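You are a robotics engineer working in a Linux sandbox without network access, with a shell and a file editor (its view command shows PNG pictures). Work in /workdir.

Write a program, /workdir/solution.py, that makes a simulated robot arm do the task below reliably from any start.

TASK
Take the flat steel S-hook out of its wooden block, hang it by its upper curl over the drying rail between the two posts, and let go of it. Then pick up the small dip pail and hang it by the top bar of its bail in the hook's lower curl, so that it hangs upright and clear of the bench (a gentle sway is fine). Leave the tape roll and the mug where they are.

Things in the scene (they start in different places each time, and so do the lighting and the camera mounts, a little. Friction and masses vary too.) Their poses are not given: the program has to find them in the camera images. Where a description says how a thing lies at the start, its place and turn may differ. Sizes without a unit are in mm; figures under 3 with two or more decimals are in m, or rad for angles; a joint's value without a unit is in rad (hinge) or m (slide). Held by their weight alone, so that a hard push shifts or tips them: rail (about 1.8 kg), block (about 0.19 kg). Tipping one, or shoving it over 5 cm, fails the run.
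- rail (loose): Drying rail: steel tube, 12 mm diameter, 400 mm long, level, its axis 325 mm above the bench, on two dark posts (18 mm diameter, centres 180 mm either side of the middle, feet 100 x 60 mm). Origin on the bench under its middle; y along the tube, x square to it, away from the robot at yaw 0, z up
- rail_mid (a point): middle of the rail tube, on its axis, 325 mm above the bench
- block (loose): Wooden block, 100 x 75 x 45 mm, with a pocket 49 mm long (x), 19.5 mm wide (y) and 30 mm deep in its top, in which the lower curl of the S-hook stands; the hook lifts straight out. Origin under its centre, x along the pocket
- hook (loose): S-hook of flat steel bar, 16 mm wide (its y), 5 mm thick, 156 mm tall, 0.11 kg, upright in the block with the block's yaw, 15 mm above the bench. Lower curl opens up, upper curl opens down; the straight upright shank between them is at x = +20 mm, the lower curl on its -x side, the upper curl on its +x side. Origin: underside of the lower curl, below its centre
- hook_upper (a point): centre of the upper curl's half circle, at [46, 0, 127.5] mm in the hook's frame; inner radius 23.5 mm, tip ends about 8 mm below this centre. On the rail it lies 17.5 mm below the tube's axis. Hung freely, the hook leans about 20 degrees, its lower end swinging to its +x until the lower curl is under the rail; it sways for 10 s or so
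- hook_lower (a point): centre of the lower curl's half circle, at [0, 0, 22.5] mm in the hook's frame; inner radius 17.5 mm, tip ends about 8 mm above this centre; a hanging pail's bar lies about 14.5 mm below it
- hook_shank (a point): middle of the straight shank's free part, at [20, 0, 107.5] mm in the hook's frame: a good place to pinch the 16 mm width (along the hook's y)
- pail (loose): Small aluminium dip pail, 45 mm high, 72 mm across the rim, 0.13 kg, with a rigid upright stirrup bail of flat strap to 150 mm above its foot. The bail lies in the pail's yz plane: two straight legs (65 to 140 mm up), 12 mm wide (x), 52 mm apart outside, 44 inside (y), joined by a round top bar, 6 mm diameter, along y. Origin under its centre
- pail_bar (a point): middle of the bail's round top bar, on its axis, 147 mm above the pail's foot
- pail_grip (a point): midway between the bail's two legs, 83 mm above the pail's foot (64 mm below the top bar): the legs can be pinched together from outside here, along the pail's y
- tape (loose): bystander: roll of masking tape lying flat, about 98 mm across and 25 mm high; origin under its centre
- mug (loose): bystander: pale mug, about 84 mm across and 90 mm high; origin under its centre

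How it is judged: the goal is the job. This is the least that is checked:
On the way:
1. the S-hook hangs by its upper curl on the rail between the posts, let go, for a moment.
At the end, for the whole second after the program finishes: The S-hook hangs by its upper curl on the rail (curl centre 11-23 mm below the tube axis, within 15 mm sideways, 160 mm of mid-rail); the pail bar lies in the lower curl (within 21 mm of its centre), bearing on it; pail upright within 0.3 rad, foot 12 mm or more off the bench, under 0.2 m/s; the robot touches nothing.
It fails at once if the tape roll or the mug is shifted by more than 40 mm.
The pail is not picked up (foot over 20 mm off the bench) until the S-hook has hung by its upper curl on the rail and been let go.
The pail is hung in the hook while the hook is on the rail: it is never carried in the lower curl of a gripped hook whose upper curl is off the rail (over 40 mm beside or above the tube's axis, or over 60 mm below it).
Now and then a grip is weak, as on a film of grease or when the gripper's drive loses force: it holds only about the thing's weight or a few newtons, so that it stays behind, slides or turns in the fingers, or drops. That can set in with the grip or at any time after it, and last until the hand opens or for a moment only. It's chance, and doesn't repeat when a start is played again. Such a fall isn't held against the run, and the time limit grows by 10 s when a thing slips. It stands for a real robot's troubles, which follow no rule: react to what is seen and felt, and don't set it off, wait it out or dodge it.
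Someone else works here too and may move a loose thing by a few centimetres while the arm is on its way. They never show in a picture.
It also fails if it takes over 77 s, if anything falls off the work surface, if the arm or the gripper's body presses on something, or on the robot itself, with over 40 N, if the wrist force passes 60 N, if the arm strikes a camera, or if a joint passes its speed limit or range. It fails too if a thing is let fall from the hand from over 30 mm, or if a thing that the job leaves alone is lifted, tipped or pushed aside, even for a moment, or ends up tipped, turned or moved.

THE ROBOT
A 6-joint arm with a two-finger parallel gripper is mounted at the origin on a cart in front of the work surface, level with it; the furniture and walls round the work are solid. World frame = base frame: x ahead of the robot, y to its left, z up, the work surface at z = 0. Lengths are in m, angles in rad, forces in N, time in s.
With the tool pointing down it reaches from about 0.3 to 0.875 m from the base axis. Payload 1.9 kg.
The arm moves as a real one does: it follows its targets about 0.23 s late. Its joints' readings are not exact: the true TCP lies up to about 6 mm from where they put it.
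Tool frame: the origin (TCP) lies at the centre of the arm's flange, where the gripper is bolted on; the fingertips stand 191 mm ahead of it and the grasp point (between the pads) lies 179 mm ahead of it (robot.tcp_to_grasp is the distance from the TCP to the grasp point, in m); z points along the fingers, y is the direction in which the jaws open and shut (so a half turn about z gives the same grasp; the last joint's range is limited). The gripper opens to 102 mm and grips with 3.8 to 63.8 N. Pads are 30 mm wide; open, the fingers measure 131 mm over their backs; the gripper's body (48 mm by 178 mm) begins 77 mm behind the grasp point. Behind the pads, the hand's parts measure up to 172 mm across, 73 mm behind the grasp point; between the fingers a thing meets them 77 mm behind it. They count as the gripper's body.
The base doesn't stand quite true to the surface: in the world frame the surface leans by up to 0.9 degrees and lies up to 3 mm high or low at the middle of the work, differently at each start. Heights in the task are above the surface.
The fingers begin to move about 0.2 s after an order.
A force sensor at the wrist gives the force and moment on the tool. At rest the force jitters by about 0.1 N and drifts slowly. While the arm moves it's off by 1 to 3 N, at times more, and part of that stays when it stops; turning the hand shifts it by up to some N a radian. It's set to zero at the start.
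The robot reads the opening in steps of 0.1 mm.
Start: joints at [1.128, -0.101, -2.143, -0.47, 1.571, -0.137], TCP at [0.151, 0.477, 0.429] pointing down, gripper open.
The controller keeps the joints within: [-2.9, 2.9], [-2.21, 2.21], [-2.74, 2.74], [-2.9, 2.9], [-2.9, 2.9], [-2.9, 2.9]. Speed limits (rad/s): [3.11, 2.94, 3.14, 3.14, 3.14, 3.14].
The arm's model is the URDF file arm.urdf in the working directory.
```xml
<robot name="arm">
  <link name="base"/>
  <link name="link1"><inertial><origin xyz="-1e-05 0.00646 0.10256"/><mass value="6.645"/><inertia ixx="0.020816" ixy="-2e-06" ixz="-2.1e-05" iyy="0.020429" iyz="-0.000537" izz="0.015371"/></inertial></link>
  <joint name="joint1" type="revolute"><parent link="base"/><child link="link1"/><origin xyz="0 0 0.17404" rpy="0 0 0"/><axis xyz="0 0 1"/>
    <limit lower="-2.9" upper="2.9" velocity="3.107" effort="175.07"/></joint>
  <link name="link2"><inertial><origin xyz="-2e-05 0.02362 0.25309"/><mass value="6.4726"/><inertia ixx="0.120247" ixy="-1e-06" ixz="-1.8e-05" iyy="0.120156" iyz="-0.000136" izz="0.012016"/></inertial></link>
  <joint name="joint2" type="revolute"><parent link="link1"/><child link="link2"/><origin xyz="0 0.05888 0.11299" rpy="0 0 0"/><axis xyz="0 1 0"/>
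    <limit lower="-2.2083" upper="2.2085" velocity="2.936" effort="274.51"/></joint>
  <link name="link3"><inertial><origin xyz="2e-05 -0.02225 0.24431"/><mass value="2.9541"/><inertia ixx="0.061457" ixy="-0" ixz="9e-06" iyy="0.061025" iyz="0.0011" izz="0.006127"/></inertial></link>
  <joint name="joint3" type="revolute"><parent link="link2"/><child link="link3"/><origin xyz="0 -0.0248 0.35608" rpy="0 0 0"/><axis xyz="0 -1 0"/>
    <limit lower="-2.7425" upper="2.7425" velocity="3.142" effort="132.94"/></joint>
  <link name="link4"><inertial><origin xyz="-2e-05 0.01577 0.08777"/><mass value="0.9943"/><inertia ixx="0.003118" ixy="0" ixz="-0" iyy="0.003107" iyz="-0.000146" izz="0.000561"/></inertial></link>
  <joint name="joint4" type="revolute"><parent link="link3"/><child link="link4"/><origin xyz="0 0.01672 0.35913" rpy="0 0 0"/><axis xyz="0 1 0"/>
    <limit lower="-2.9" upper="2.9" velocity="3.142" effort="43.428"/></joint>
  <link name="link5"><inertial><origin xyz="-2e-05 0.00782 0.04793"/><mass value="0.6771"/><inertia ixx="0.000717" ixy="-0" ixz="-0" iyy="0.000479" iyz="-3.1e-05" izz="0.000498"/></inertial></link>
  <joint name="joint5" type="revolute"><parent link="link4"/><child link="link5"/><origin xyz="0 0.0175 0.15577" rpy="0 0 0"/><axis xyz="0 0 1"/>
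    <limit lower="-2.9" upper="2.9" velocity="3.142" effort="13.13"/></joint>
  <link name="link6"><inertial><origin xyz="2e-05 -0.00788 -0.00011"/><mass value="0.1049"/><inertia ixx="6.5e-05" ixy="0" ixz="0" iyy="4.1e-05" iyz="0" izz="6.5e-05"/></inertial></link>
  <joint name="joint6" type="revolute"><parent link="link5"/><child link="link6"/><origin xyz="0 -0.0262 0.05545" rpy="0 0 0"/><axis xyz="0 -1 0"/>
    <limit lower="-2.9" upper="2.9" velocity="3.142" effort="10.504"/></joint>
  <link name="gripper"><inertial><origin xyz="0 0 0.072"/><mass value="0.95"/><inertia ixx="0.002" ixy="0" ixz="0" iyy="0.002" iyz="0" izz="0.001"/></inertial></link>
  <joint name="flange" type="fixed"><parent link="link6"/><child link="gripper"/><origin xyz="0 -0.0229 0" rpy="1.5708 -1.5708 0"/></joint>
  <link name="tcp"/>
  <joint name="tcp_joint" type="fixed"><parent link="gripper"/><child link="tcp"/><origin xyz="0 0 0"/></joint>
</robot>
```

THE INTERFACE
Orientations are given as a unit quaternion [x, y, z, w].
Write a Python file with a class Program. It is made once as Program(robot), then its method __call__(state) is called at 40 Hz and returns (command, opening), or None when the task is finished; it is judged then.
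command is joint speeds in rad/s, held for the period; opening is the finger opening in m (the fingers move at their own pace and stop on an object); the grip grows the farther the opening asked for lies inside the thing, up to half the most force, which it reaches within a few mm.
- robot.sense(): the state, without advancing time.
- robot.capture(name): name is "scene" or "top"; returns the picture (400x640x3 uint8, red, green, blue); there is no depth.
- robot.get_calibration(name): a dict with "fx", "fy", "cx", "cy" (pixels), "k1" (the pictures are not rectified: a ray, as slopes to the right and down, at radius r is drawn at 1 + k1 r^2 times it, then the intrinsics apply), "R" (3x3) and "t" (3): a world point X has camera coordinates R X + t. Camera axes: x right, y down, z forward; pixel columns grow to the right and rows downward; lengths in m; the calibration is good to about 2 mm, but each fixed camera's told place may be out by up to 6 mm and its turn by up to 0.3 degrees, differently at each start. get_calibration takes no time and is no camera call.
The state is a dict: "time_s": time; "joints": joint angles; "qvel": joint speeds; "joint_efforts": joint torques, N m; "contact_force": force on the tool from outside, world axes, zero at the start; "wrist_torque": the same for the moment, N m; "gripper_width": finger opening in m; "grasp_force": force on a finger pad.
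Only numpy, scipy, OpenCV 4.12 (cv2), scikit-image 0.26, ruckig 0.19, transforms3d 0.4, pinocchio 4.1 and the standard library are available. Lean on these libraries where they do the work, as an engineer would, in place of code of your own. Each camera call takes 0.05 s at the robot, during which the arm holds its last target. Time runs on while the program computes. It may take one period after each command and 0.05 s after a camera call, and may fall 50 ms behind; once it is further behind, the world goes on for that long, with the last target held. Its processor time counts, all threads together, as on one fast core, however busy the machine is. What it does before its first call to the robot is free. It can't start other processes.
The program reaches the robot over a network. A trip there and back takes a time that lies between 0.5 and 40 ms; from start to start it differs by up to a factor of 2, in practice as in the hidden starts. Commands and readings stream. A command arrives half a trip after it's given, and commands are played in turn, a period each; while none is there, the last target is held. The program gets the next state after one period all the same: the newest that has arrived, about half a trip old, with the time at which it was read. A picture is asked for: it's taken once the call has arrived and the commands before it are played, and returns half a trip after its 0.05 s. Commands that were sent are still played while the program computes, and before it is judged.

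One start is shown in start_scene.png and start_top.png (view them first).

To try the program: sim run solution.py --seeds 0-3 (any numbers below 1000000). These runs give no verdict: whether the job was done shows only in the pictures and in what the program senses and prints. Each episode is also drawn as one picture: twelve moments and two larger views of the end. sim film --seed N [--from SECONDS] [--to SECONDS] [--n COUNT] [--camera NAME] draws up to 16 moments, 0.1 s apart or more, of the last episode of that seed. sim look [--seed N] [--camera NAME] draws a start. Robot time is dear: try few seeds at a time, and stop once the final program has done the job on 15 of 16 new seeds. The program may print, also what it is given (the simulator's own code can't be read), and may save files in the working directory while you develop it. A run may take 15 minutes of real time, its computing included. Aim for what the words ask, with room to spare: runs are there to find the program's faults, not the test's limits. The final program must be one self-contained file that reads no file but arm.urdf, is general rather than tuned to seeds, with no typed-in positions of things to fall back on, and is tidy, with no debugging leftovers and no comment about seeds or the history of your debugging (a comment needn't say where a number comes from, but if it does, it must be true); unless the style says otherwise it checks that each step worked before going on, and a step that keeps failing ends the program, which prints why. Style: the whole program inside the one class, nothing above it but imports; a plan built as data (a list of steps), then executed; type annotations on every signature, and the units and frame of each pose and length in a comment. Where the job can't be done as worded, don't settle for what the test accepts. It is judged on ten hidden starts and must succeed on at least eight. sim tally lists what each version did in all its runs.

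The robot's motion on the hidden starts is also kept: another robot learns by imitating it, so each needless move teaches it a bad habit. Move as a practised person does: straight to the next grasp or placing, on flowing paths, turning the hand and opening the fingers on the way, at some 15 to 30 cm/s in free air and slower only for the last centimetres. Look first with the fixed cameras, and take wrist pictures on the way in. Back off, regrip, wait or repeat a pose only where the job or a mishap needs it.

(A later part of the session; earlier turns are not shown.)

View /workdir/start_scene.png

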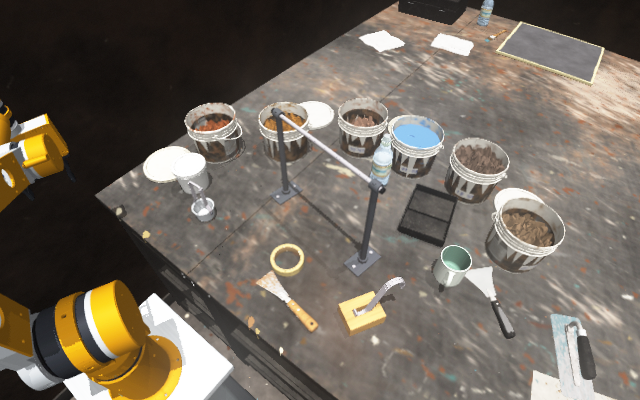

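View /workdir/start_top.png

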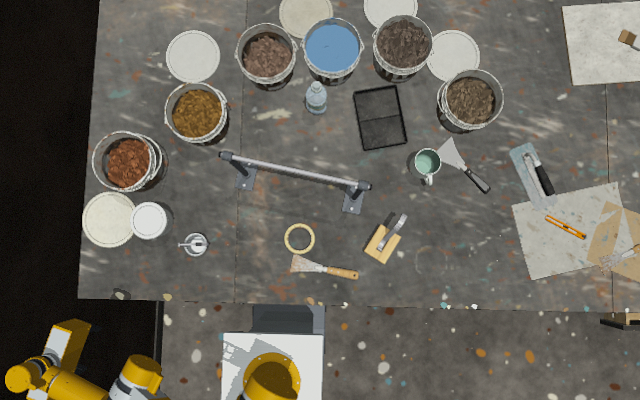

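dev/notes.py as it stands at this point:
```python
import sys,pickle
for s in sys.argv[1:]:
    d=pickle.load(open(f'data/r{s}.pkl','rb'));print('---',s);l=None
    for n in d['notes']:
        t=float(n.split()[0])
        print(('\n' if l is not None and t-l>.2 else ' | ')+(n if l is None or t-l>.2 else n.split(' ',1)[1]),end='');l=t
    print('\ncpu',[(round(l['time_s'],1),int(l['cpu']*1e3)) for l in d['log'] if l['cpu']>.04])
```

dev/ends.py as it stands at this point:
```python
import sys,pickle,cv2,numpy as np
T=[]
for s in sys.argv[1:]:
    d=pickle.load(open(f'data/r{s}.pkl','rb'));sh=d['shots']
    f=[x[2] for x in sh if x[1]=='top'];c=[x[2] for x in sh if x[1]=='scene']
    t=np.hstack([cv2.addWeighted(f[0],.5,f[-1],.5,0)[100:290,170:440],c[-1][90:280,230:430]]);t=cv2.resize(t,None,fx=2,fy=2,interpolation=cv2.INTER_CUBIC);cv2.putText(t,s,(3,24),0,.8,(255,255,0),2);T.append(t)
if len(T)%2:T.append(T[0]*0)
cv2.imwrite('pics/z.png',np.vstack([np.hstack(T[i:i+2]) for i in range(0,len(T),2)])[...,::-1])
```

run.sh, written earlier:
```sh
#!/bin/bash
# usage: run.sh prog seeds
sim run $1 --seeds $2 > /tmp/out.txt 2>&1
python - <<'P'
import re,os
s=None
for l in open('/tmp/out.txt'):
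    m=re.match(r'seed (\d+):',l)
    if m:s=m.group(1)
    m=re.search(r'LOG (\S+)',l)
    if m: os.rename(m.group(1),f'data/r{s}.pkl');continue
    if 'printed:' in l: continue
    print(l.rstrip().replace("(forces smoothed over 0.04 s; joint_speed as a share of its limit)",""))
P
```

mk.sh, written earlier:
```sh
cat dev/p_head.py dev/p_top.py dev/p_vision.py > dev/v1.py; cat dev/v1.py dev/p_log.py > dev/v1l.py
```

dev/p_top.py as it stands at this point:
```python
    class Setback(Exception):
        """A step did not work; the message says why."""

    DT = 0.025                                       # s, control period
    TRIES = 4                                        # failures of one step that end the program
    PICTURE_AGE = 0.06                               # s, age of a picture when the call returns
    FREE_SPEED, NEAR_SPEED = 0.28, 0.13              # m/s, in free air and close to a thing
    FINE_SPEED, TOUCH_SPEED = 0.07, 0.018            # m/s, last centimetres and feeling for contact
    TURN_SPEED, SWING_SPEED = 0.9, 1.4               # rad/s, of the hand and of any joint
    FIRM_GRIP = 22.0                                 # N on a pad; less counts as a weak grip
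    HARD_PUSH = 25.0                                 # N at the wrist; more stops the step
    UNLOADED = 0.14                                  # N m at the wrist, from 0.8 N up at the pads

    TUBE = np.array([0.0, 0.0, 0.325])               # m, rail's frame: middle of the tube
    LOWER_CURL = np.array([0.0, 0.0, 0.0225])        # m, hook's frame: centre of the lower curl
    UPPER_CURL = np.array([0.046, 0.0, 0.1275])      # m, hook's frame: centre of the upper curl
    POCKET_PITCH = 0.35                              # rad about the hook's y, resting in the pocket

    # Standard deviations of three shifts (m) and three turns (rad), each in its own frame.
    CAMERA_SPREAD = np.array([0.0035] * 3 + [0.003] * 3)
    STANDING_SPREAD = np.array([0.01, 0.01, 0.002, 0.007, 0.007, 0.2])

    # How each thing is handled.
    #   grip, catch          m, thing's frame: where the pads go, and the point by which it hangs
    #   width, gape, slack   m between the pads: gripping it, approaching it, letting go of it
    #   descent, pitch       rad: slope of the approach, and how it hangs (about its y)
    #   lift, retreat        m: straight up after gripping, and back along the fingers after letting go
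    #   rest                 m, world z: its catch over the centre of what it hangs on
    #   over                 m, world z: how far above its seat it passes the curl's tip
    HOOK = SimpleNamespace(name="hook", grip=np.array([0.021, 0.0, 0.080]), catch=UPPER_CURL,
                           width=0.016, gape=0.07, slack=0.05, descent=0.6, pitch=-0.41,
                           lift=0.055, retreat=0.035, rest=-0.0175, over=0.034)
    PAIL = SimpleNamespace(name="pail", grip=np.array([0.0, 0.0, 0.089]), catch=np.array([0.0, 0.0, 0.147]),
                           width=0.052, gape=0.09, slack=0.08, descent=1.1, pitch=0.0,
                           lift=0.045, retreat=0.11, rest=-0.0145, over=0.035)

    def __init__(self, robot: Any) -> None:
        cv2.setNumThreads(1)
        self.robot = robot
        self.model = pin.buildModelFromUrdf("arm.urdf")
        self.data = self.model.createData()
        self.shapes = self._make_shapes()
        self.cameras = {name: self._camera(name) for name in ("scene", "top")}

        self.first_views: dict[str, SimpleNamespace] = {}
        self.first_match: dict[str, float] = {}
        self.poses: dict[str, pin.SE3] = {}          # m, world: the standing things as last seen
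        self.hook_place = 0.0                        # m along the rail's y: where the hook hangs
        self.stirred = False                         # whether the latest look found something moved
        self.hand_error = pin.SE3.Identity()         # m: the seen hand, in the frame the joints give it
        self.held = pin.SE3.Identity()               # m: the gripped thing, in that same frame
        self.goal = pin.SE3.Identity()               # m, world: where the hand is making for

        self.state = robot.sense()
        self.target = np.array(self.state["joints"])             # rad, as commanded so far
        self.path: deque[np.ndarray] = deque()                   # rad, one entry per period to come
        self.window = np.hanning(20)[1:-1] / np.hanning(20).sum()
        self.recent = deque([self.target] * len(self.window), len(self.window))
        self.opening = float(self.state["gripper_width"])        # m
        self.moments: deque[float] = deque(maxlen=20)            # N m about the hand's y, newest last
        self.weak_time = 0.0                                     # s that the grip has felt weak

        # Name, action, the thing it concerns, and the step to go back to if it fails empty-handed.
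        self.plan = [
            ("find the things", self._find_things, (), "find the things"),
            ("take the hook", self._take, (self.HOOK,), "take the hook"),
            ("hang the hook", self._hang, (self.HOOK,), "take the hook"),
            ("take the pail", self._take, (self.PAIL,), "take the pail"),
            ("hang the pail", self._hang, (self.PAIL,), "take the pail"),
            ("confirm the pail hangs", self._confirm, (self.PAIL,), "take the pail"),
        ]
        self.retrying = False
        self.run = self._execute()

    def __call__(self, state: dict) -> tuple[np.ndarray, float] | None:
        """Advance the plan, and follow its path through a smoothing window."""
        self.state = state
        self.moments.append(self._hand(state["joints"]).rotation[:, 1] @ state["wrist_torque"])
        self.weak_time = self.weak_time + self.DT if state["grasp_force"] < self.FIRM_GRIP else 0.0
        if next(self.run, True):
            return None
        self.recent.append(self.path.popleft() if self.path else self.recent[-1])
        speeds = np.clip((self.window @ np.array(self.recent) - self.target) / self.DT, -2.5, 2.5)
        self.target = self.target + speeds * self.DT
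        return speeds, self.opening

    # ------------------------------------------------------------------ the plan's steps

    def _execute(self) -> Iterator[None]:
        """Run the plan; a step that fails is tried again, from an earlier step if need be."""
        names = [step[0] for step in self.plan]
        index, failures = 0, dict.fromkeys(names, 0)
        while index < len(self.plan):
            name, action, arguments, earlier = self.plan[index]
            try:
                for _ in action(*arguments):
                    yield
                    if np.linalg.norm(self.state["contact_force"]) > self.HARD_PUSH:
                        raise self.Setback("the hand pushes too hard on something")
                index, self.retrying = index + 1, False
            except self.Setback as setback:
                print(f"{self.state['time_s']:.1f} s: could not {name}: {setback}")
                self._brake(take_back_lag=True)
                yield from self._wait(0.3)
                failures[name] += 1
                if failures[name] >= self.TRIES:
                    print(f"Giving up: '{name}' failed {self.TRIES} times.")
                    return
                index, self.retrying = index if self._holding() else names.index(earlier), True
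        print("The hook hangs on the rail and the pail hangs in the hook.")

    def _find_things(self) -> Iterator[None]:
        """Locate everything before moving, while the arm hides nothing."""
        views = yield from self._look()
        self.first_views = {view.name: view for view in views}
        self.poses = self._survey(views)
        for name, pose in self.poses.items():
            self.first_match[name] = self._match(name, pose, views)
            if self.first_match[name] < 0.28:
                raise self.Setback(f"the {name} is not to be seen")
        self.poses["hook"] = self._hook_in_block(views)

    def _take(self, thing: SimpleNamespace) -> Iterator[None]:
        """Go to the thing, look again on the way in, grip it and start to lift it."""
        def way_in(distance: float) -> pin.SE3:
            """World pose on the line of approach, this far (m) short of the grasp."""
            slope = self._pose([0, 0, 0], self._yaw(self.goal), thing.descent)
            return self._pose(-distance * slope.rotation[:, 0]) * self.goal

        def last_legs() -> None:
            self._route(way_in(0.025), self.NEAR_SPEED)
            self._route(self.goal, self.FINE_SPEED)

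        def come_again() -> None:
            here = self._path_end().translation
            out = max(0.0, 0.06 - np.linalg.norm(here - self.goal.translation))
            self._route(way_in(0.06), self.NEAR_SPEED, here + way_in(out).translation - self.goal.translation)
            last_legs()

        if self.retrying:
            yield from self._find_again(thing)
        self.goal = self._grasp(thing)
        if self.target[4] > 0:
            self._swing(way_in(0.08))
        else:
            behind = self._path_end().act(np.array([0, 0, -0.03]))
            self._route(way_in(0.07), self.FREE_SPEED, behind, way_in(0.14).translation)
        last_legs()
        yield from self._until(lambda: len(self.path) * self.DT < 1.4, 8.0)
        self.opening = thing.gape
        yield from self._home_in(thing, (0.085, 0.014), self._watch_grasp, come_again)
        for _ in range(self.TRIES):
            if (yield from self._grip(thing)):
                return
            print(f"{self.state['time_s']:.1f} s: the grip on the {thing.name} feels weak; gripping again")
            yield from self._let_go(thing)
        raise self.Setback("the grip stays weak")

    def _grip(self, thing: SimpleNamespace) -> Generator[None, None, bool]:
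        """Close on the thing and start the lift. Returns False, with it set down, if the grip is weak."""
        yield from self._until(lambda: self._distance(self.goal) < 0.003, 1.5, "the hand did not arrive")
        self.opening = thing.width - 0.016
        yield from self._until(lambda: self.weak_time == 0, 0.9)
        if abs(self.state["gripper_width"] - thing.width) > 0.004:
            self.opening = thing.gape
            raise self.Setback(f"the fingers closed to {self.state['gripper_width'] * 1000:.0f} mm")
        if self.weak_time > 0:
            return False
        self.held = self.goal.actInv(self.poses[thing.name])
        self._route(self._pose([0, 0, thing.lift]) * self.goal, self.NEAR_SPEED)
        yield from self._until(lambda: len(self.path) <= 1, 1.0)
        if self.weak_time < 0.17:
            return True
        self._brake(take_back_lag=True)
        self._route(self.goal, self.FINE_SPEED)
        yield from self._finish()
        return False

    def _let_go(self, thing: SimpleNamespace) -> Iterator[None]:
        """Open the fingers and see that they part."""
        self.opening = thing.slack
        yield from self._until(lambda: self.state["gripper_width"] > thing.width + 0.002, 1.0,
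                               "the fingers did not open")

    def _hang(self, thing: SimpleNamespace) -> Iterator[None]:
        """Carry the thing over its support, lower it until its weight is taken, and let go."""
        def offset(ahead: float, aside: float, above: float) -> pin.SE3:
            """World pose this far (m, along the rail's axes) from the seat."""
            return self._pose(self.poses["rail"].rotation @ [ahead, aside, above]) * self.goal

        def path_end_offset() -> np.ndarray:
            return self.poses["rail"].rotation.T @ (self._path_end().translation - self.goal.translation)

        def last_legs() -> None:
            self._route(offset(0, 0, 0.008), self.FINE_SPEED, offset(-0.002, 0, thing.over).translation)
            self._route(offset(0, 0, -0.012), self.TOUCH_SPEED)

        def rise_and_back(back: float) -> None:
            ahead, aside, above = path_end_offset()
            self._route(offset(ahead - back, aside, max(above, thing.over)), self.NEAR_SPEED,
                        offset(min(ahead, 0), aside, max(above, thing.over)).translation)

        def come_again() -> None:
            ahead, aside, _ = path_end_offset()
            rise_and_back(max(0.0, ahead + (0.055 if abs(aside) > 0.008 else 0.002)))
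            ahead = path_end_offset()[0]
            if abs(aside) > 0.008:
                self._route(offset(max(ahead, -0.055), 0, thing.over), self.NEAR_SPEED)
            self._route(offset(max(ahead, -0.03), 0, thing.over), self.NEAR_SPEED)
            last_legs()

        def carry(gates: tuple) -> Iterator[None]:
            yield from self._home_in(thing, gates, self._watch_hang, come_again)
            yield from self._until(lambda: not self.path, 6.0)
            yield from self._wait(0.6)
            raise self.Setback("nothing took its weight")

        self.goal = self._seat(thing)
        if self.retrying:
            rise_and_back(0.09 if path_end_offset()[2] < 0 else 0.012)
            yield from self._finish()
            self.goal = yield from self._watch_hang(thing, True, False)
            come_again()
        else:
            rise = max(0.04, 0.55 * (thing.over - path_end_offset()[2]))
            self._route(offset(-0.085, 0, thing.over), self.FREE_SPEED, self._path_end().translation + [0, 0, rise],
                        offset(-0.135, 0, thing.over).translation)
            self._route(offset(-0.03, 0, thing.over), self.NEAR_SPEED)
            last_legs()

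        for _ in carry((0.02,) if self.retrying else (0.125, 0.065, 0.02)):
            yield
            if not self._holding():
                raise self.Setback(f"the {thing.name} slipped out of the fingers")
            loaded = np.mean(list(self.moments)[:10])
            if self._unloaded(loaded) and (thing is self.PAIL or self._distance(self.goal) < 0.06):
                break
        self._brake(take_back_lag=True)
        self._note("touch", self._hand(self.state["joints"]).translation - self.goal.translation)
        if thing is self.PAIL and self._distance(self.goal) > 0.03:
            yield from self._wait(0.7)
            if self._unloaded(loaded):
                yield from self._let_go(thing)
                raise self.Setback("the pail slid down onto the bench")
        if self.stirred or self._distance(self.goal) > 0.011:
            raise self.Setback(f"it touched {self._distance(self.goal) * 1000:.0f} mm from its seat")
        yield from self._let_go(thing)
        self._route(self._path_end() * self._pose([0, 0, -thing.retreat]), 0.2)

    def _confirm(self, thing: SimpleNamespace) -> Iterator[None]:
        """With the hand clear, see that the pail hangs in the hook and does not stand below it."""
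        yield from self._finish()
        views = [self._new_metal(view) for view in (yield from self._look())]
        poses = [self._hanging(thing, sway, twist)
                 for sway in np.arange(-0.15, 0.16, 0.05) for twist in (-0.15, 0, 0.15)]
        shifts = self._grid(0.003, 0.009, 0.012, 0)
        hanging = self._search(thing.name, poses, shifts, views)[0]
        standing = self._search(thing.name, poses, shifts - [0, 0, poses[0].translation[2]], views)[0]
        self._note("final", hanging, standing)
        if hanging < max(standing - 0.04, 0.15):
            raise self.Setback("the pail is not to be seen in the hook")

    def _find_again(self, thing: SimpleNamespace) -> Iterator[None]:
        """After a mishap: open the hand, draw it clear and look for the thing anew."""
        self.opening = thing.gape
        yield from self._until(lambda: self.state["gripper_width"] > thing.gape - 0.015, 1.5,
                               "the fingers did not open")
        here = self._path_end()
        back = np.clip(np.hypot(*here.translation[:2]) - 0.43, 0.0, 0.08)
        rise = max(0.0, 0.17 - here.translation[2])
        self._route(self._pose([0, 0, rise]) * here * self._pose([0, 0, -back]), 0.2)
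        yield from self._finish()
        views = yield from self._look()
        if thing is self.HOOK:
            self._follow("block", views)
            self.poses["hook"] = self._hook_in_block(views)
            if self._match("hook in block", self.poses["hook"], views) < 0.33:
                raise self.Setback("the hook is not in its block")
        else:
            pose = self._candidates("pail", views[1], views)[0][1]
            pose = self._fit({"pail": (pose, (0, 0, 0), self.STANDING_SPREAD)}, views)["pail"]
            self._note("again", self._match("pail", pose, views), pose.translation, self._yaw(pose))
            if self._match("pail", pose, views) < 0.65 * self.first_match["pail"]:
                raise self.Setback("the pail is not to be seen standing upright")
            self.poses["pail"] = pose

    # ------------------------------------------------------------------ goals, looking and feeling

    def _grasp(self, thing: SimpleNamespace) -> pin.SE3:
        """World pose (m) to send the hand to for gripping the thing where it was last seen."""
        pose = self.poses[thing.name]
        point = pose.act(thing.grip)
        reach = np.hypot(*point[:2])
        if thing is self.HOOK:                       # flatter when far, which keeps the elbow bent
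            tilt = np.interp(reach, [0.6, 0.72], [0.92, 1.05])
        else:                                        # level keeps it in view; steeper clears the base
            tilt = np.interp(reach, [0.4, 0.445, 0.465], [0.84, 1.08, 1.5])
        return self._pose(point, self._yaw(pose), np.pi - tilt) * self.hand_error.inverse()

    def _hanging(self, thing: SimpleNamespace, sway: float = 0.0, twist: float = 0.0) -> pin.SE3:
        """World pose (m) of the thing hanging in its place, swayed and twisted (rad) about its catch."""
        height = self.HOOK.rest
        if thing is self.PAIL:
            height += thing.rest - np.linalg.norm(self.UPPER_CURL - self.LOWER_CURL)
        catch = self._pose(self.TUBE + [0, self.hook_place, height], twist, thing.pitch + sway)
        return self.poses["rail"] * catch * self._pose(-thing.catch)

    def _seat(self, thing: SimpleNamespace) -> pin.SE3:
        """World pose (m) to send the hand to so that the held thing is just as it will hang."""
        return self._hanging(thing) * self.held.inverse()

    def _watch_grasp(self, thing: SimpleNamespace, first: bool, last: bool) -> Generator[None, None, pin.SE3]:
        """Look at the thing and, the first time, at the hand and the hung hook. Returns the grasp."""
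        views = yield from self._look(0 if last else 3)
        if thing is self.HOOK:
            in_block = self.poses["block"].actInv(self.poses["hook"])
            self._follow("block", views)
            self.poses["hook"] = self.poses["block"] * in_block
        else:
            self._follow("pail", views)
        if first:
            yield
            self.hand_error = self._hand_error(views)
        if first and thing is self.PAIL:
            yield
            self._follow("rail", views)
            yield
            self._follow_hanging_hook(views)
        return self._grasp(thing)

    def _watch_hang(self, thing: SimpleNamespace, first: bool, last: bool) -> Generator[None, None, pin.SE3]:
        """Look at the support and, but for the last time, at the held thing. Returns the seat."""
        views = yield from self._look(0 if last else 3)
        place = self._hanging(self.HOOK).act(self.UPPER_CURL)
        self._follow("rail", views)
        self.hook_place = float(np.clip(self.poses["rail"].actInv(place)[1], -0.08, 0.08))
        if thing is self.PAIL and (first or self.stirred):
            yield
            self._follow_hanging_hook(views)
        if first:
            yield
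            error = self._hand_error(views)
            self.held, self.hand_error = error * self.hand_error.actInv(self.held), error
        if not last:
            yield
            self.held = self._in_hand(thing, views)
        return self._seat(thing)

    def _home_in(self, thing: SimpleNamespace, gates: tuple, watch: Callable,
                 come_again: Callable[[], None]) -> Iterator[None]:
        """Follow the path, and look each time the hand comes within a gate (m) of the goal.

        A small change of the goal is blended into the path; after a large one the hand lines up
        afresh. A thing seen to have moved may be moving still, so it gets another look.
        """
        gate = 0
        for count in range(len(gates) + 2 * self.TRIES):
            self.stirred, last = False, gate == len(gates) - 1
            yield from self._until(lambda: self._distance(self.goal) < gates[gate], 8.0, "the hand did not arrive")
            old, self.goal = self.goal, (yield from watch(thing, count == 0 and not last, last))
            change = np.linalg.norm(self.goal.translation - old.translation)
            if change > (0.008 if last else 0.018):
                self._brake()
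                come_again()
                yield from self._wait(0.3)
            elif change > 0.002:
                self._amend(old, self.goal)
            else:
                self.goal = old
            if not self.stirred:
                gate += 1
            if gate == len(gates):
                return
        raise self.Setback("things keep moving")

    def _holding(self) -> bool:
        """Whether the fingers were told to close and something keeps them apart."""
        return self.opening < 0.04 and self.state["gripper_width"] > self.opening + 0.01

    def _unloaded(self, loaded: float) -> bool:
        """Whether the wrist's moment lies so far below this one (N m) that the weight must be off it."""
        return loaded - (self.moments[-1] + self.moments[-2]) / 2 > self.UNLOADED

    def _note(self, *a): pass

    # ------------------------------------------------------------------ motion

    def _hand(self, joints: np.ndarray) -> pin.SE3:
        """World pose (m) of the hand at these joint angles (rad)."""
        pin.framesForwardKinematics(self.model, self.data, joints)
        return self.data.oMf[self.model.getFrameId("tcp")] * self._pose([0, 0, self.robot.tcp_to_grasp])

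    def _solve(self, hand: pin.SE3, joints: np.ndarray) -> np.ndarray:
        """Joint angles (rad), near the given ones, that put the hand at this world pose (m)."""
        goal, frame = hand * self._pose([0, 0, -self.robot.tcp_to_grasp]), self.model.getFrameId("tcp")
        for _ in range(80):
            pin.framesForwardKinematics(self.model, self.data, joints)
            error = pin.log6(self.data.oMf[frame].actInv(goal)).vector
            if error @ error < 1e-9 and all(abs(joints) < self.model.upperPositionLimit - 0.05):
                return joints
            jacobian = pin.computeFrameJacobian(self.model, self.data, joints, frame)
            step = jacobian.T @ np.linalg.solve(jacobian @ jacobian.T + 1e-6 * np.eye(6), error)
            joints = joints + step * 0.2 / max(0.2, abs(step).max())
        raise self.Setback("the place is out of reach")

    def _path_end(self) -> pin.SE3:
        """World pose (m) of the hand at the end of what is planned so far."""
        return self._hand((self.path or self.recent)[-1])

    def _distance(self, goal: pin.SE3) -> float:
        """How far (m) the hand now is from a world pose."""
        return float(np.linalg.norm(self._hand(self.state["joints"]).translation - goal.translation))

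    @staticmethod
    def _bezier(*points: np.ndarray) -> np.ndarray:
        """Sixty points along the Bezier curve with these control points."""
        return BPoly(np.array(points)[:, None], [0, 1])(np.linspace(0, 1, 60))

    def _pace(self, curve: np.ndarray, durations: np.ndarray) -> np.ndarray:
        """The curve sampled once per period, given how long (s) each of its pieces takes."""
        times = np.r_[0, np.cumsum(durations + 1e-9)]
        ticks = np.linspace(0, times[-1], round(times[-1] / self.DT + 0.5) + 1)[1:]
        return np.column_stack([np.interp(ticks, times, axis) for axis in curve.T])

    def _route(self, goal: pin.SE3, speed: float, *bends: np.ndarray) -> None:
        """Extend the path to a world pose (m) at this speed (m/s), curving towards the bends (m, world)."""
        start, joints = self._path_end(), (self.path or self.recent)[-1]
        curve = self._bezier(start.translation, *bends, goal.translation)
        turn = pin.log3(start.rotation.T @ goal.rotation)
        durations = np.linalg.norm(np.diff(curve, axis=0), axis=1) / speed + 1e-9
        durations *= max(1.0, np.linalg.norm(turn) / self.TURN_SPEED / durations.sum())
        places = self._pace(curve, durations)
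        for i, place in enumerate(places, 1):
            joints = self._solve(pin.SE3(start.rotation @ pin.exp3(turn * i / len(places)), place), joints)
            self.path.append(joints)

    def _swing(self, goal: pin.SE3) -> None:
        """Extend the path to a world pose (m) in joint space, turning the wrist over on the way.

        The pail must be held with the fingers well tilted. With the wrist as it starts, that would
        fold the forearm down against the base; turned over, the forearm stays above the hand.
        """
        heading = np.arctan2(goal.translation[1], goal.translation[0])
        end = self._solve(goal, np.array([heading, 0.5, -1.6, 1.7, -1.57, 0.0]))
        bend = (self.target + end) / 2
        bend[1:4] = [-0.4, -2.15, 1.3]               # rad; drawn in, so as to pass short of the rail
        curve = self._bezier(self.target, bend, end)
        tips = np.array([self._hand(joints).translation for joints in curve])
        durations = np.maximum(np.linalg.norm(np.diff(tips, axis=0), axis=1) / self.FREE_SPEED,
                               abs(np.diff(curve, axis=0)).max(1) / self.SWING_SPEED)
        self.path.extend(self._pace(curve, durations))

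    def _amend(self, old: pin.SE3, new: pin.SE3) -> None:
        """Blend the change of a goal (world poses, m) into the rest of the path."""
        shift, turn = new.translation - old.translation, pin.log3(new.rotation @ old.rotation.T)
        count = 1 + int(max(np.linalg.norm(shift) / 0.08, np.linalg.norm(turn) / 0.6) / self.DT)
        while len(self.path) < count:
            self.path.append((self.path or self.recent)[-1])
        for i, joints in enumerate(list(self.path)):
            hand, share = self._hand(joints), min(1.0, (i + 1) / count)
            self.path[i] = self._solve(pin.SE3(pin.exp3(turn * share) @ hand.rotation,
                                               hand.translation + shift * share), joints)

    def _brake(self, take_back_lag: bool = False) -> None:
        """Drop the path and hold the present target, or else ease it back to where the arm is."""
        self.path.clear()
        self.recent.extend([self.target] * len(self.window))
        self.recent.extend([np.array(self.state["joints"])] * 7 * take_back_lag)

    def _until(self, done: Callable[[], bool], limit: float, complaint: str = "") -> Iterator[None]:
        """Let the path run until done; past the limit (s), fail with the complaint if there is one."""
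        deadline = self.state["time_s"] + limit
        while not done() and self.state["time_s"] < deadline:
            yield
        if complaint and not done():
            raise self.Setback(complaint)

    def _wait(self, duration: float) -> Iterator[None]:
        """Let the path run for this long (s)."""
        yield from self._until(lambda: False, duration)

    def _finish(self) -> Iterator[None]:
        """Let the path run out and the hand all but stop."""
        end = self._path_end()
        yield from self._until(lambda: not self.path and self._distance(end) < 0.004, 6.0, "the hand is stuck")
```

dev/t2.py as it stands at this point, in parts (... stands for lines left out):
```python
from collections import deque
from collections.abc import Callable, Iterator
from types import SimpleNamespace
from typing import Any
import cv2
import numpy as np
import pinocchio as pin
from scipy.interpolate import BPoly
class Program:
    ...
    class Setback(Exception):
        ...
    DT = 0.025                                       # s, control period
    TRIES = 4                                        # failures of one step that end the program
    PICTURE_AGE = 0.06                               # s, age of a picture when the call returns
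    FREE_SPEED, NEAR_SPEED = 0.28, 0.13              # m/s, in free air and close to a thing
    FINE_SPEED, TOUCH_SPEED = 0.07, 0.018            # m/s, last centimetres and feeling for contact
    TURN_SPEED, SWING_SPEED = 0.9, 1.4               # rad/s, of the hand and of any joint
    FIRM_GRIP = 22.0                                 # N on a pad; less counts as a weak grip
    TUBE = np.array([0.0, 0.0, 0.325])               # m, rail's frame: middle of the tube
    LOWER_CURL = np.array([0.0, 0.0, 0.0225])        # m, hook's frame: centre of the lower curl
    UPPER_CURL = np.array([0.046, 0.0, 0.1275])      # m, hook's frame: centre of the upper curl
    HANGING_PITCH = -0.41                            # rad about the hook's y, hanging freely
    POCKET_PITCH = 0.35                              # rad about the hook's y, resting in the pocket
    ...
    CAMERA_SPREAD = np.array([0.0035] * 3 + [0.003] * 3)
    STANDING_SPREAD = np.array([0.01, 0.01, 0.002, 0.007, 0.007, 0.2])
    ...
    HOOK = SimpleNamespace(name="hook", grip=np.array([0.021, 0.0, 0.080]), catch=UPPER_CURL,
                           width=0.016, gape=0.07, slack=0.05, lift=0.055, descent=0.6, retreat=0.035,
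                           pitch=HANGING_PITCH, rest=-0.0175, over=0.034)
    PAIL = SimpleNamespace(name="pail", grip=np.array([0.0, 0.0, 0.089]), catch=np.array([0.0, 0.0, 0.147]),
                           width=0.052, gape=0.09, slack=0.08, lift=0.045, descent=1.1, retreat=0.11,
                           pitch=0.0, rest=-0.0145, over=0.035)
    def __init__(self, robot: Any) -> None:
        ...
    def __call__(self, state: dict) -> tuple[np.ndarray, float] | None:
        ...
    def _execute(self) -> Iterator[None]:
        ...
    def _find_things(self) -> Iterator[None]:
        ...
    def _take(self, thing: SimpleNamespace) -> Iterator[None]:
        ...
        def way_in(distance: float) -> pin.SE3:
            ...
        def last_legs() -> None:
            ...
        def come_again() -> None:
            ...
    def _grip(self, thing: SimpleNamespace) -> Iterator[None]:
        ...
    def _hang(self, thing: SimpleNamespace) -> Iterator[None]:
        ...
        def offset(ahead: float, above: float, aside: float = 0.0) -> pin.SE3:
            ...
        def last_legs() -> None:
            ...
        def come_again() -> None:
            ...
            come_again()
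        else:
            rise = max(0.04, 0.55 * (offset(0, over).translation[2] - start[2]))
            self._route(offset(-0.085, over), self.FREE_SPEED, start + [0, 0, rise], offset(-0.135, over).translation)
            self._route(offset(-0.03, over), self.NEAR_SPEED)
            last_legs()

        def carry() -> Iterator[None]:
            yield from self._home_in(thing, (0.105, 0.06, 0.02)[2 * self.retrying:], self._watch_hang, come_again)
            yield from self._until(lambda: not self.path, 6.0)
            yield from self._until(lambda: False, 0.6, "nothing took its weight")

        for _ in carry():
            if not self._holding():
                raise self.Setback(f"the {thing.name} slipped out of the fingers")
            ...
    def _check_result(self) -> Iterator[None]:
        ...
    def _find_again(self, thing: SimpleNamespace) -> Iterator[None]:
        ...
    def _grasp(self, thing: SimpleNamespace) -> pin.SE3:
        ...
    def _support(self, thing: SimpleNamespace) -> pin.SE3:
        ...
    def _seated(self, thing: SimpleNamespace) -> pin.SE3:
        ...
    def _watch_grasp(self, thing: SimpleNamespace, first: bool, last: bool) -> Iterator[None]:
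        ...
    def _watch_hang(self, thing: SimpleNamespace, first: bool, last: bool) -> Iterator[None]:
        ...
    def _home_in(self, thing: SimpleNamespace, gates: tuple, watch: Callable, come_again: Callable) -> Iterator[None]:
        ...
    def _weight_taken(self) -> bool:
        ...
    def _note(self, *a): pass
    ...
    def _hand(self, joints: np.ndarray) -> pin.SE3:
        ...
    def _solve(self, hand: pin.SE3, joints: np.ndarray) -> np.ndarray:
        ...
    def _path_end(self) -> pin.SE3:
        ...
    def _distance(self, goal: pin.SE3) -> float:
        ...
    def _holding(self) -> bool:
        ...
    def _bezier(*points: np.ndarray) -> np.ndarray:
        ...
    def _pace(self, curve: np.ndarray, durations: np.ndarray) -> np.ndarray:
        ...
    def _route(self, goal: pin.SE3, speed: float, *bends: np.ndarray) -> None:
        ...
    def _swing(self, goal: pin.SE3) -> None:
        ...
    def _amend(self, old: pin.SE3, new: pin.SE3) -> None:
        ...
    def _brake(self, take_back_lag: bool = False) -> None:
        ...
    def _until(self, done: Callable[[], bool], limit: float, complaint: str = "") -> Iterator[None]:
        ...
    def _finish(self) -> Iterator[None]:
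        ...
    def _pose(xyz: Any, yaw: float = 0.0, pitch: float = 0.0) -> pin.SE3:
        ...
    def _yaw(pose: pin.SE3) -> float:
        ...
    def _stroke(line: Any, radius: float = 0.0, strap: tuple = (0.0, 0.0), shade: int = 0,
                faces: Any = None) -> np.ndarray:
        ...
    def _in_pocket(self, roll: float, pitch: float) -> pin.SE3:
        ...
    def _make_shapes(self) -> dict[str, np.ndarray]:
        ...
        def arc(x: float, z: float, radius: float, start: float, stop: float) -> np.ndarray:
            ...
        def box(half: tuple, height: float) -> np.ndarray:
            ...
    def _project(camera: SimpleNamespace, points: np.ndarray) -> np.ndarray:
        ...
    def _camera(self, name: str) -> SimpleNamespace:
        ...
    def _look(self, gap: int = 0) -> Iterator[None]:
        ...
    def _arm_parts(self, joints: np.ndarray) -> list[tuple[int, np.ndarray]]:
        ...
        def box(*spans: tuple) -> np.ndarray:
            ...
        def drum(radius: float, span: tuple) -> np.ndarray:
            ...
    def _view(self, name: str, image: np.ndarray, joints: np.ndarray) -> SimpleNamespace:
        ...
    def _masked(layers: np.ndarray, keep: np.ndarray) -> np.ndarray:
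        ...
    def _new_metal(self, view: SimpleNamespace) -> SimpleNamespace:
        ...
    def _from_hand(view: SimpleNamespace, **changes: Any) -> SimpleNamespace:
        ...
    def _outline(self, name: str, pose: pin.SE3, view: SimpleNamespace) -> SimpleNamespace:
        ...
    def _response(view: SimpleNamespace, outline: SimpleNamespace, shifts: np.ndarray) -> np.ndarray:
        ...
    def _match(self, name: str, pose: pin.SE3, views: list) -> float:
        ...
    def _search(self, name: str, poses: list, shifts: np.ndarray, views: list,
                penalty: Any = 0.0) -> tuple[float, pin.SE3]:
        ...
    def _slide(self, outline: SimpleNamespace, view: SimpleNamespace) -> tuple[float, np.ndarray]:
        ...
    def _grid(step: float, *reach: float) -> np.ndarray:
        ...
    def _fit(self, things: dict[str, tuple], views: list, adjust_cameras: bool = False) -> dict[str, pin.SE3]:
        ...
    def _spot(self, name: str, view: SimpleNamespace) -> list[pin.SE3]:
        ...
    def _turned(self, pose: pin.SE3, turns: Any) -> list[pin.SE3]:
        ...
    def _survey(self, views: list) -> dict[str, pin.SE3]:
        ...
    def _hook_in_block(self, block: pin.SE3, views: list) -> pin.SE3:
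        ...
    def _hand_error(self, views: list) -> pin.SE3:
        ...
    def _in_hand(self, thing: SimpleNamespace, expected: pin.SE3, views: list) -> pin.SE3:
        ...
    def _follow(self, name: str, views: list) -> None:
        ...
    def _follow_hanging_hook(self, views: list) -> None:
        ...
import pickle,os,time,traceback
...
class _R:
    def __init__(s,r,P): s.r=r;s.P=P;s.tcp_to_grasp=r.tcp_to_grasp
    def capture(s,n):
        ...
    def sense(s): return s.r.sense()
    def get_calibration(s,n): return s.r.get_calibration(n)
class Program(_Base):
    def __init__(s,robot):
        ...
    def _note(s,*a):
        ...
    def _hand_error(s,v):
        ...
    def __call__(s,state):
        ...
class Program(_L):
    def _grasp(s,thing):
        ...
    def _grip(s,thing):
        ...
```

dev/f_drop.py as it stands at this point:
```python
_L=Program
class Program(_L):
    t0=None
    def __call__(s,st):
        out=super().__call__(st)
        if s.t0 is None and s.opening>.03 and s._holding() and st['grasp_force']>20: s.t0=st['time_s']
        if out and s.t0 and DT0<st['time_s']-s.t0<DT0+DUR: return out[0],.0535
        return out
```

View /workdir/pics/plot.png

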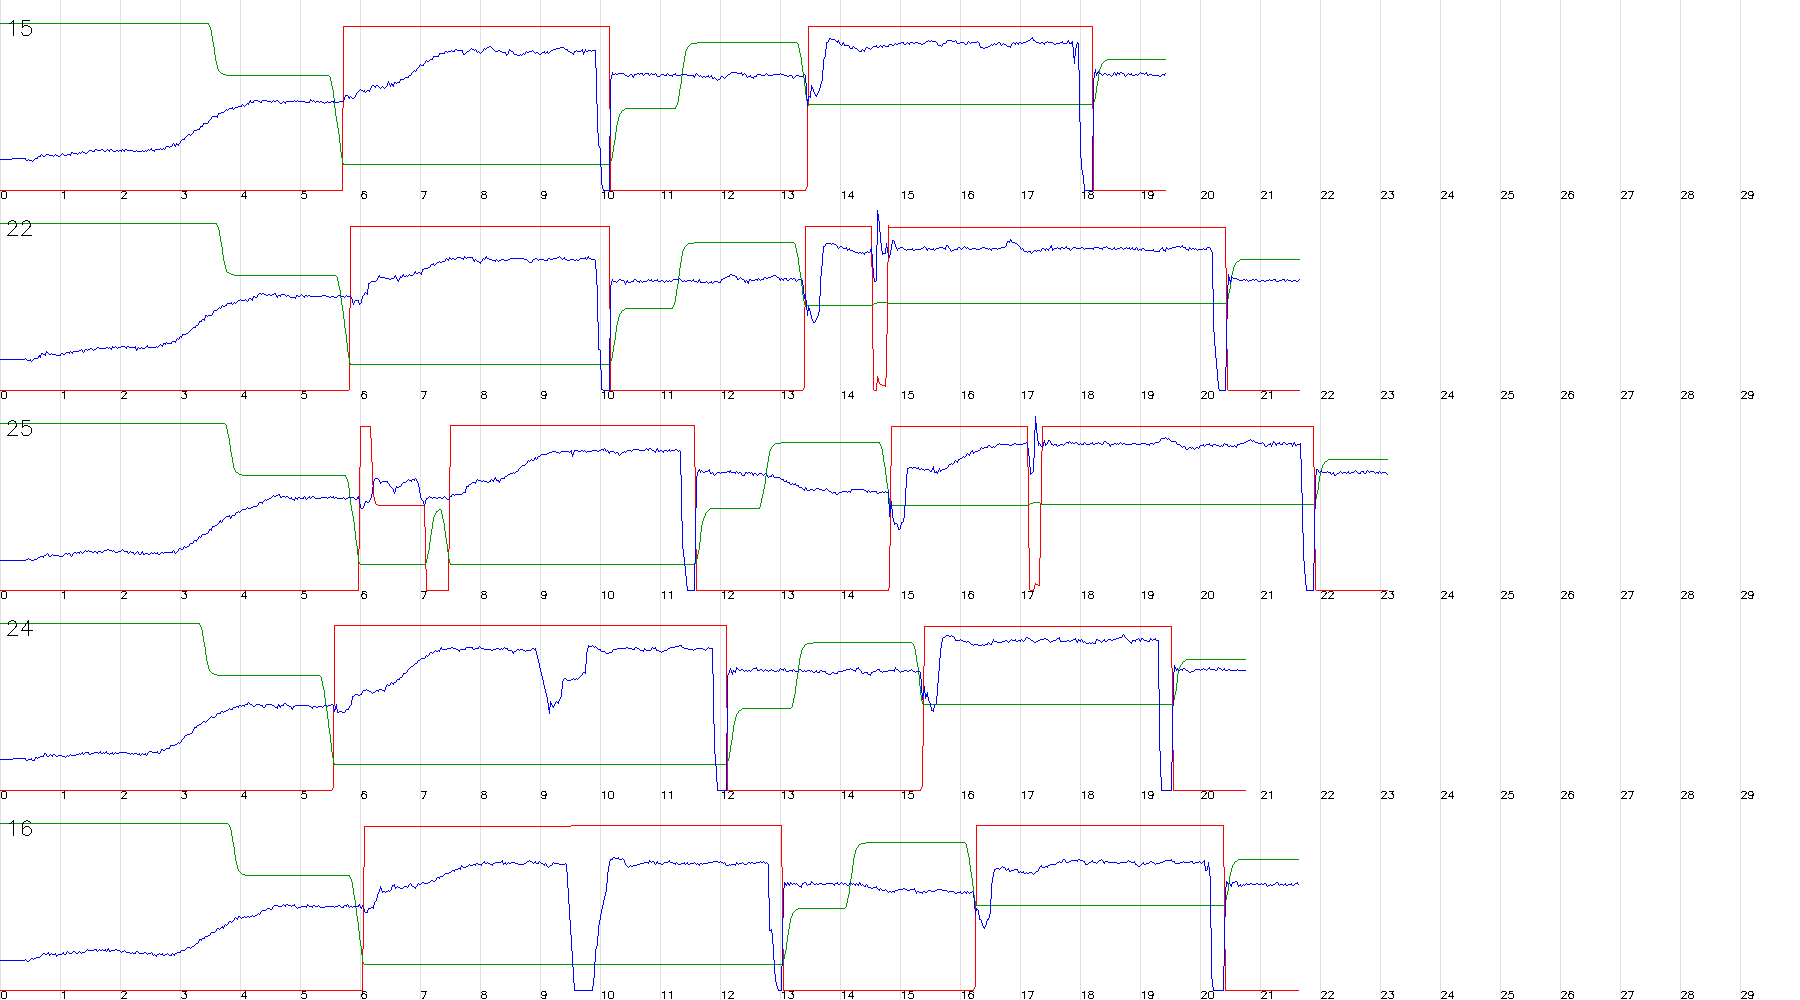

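```bash
cd /workdir; python - <<'E'
s=open('dev/p_top.py').read()
s=s.replace('''        def carry(gates: tuple) -> Iterator[None]:
            yield from self._home_in(thing, gates,''','''        def carry() -> Iterator[None]:
            gates = [gate for gate in (0.125, 0.065) if gate < self._distance(self.goal)] + [0.02]
            yield from self._home_in(thing, gates,''')
s=s.replace("for _ in carry((0.02,) if self.retrying else (0.125, 0.065, 0.02)):","picked_up_at = self.poses[thing.name] * self._pose(thing.grip)\n        for _ in carry():")
s=s.replace('''            if self._unloaded(loaded) and (thing is self.PAIL or self._distance(self.goal) < 0.06):
''','''            may_touch = self._distance(self.goal) < 0.06 or (
                thing is self.PAIL and self._distance(picked_up_at) > 0.025)
            if may_touch and self._unloaded(loaded):
''')
s=s.replace("(0.085, 0.014)","[0.085, 0.014]").replace("gates: tuple, watch","gates: list[float], watch")
s=s.replace("self._distance(self.goal) < 0.06 or (","self._distance(self.goal) < 0.06 or (")
open('dev/p_top.py','w').write(s)
E
sh dev/mk.sh; sed -i 's/return out\[0\],.0535/return out[0],.075/' dev/f_drop.py
(cat dev/v1l.py; echo 'DT0=1.0;DUR=1.1'; cat dev/f_drop.py) > dev/t3.py;  (cat dev/v1l.py; echo 'DT0=2.2;DUR=1.1'; cat dev/f_drop.py) > dev/t4.py
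for a in "t3 22" "t4 26"; do set -- $a; dev/run.sh dev/$1.py $2; python dev/notes.py $2 | grep -v ^cpu | tail -n +8| cut -c1-200; done; python dev/ends.py 22 26
```

View /workdir/pics/z.png

```text
seed 22: ran (25.47 s, 0.58 s of it while the program computed)
  peaks : {'wrist_N': 8.87, 'joint_speed': 0.45}
    15.4 s: could not hang the pail: the pail slid down onto the bench
    The hook hangs on the rail and the pail hangs in the hook.
seed 22 drawn, picture: /workdir/pics/film_72_22.png
1 run
12.13 pail 0.84 | wide 0.40 0.41 [0 1 0] 0.00 | hand [0 7 0] at [433 169 144] | rail 0.97 | hung 0.57 [  1   0 193]
12.78 pail 0.93
14.72 touch [-174  105   41]
16.77 again 0.43 [534  45  -1] -0.20
17.93 pail 0.80 | wide 0.37 0.39 [0 1 0] -0.00 | hand [1 7 0] at [502  44 141] | rail 0.97 | hung 0.57 [  2   0 193]
18.53 pail 0.91
20.47 rail 0.97 | hung 0.56 [  2   0 193] | hand [1 6 0] at [599 -39 158] | inhand 0.53 [-3 -1 90] 0.03
20.97 rail 0.97 | inhand 0.55 [-2 -1 90] 0.01
21.66 rail 0.99
22.55 touch [ 1  0 -2]
23.98 final 0.53 0.40
seed 26: ran (22.92 s, 0.82 s of it while the program computed)
  peaks : {'wrist_N': 2.18, 'joint_speed': 0.43}
    16.4 s: could not hang the pail: the pail slid down onto the bench
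    17.7 s: could not take the pail: the pail is not to be seen standing upright
    19.1 s: could not take the pail: the pail is not to be seen standing upright
    20.5 s: could not take the pail: the pail is not to be seen standing upright
    21.3 s: could not take the pail: the pail is not to be seen standing upright
    Giving up: 'take the pail' failed 4 times.
seed 26 drawn, picture: /workdir/pics/film_73_26.png
1 run
11.97 pail 0.97 | hand [ 0 12  0] at [438  96 144] | rail 0.98 | hung 0.56 [  3   1 193]
12.53 pail 0.93
14.78 rail 0.98 | hung 0.57 [  2   1 193] | hand [-4 11  0] at [593 -32 157] | inhand 0.52 [-2 -1 89] 0.02
15.27 rail 0.99 | inhand 0.50 [-3 -1 91] 0.01
15.66 touch [-17  -1  31]
17.71 again 0.25 [731 168   0] 0.73
19.08 again 0.25 [731 168   0] 0.73
20.46 again 0.25 [731 168   0] 0.73
21.29 again 0.24 [730 168   0] 0.73
```

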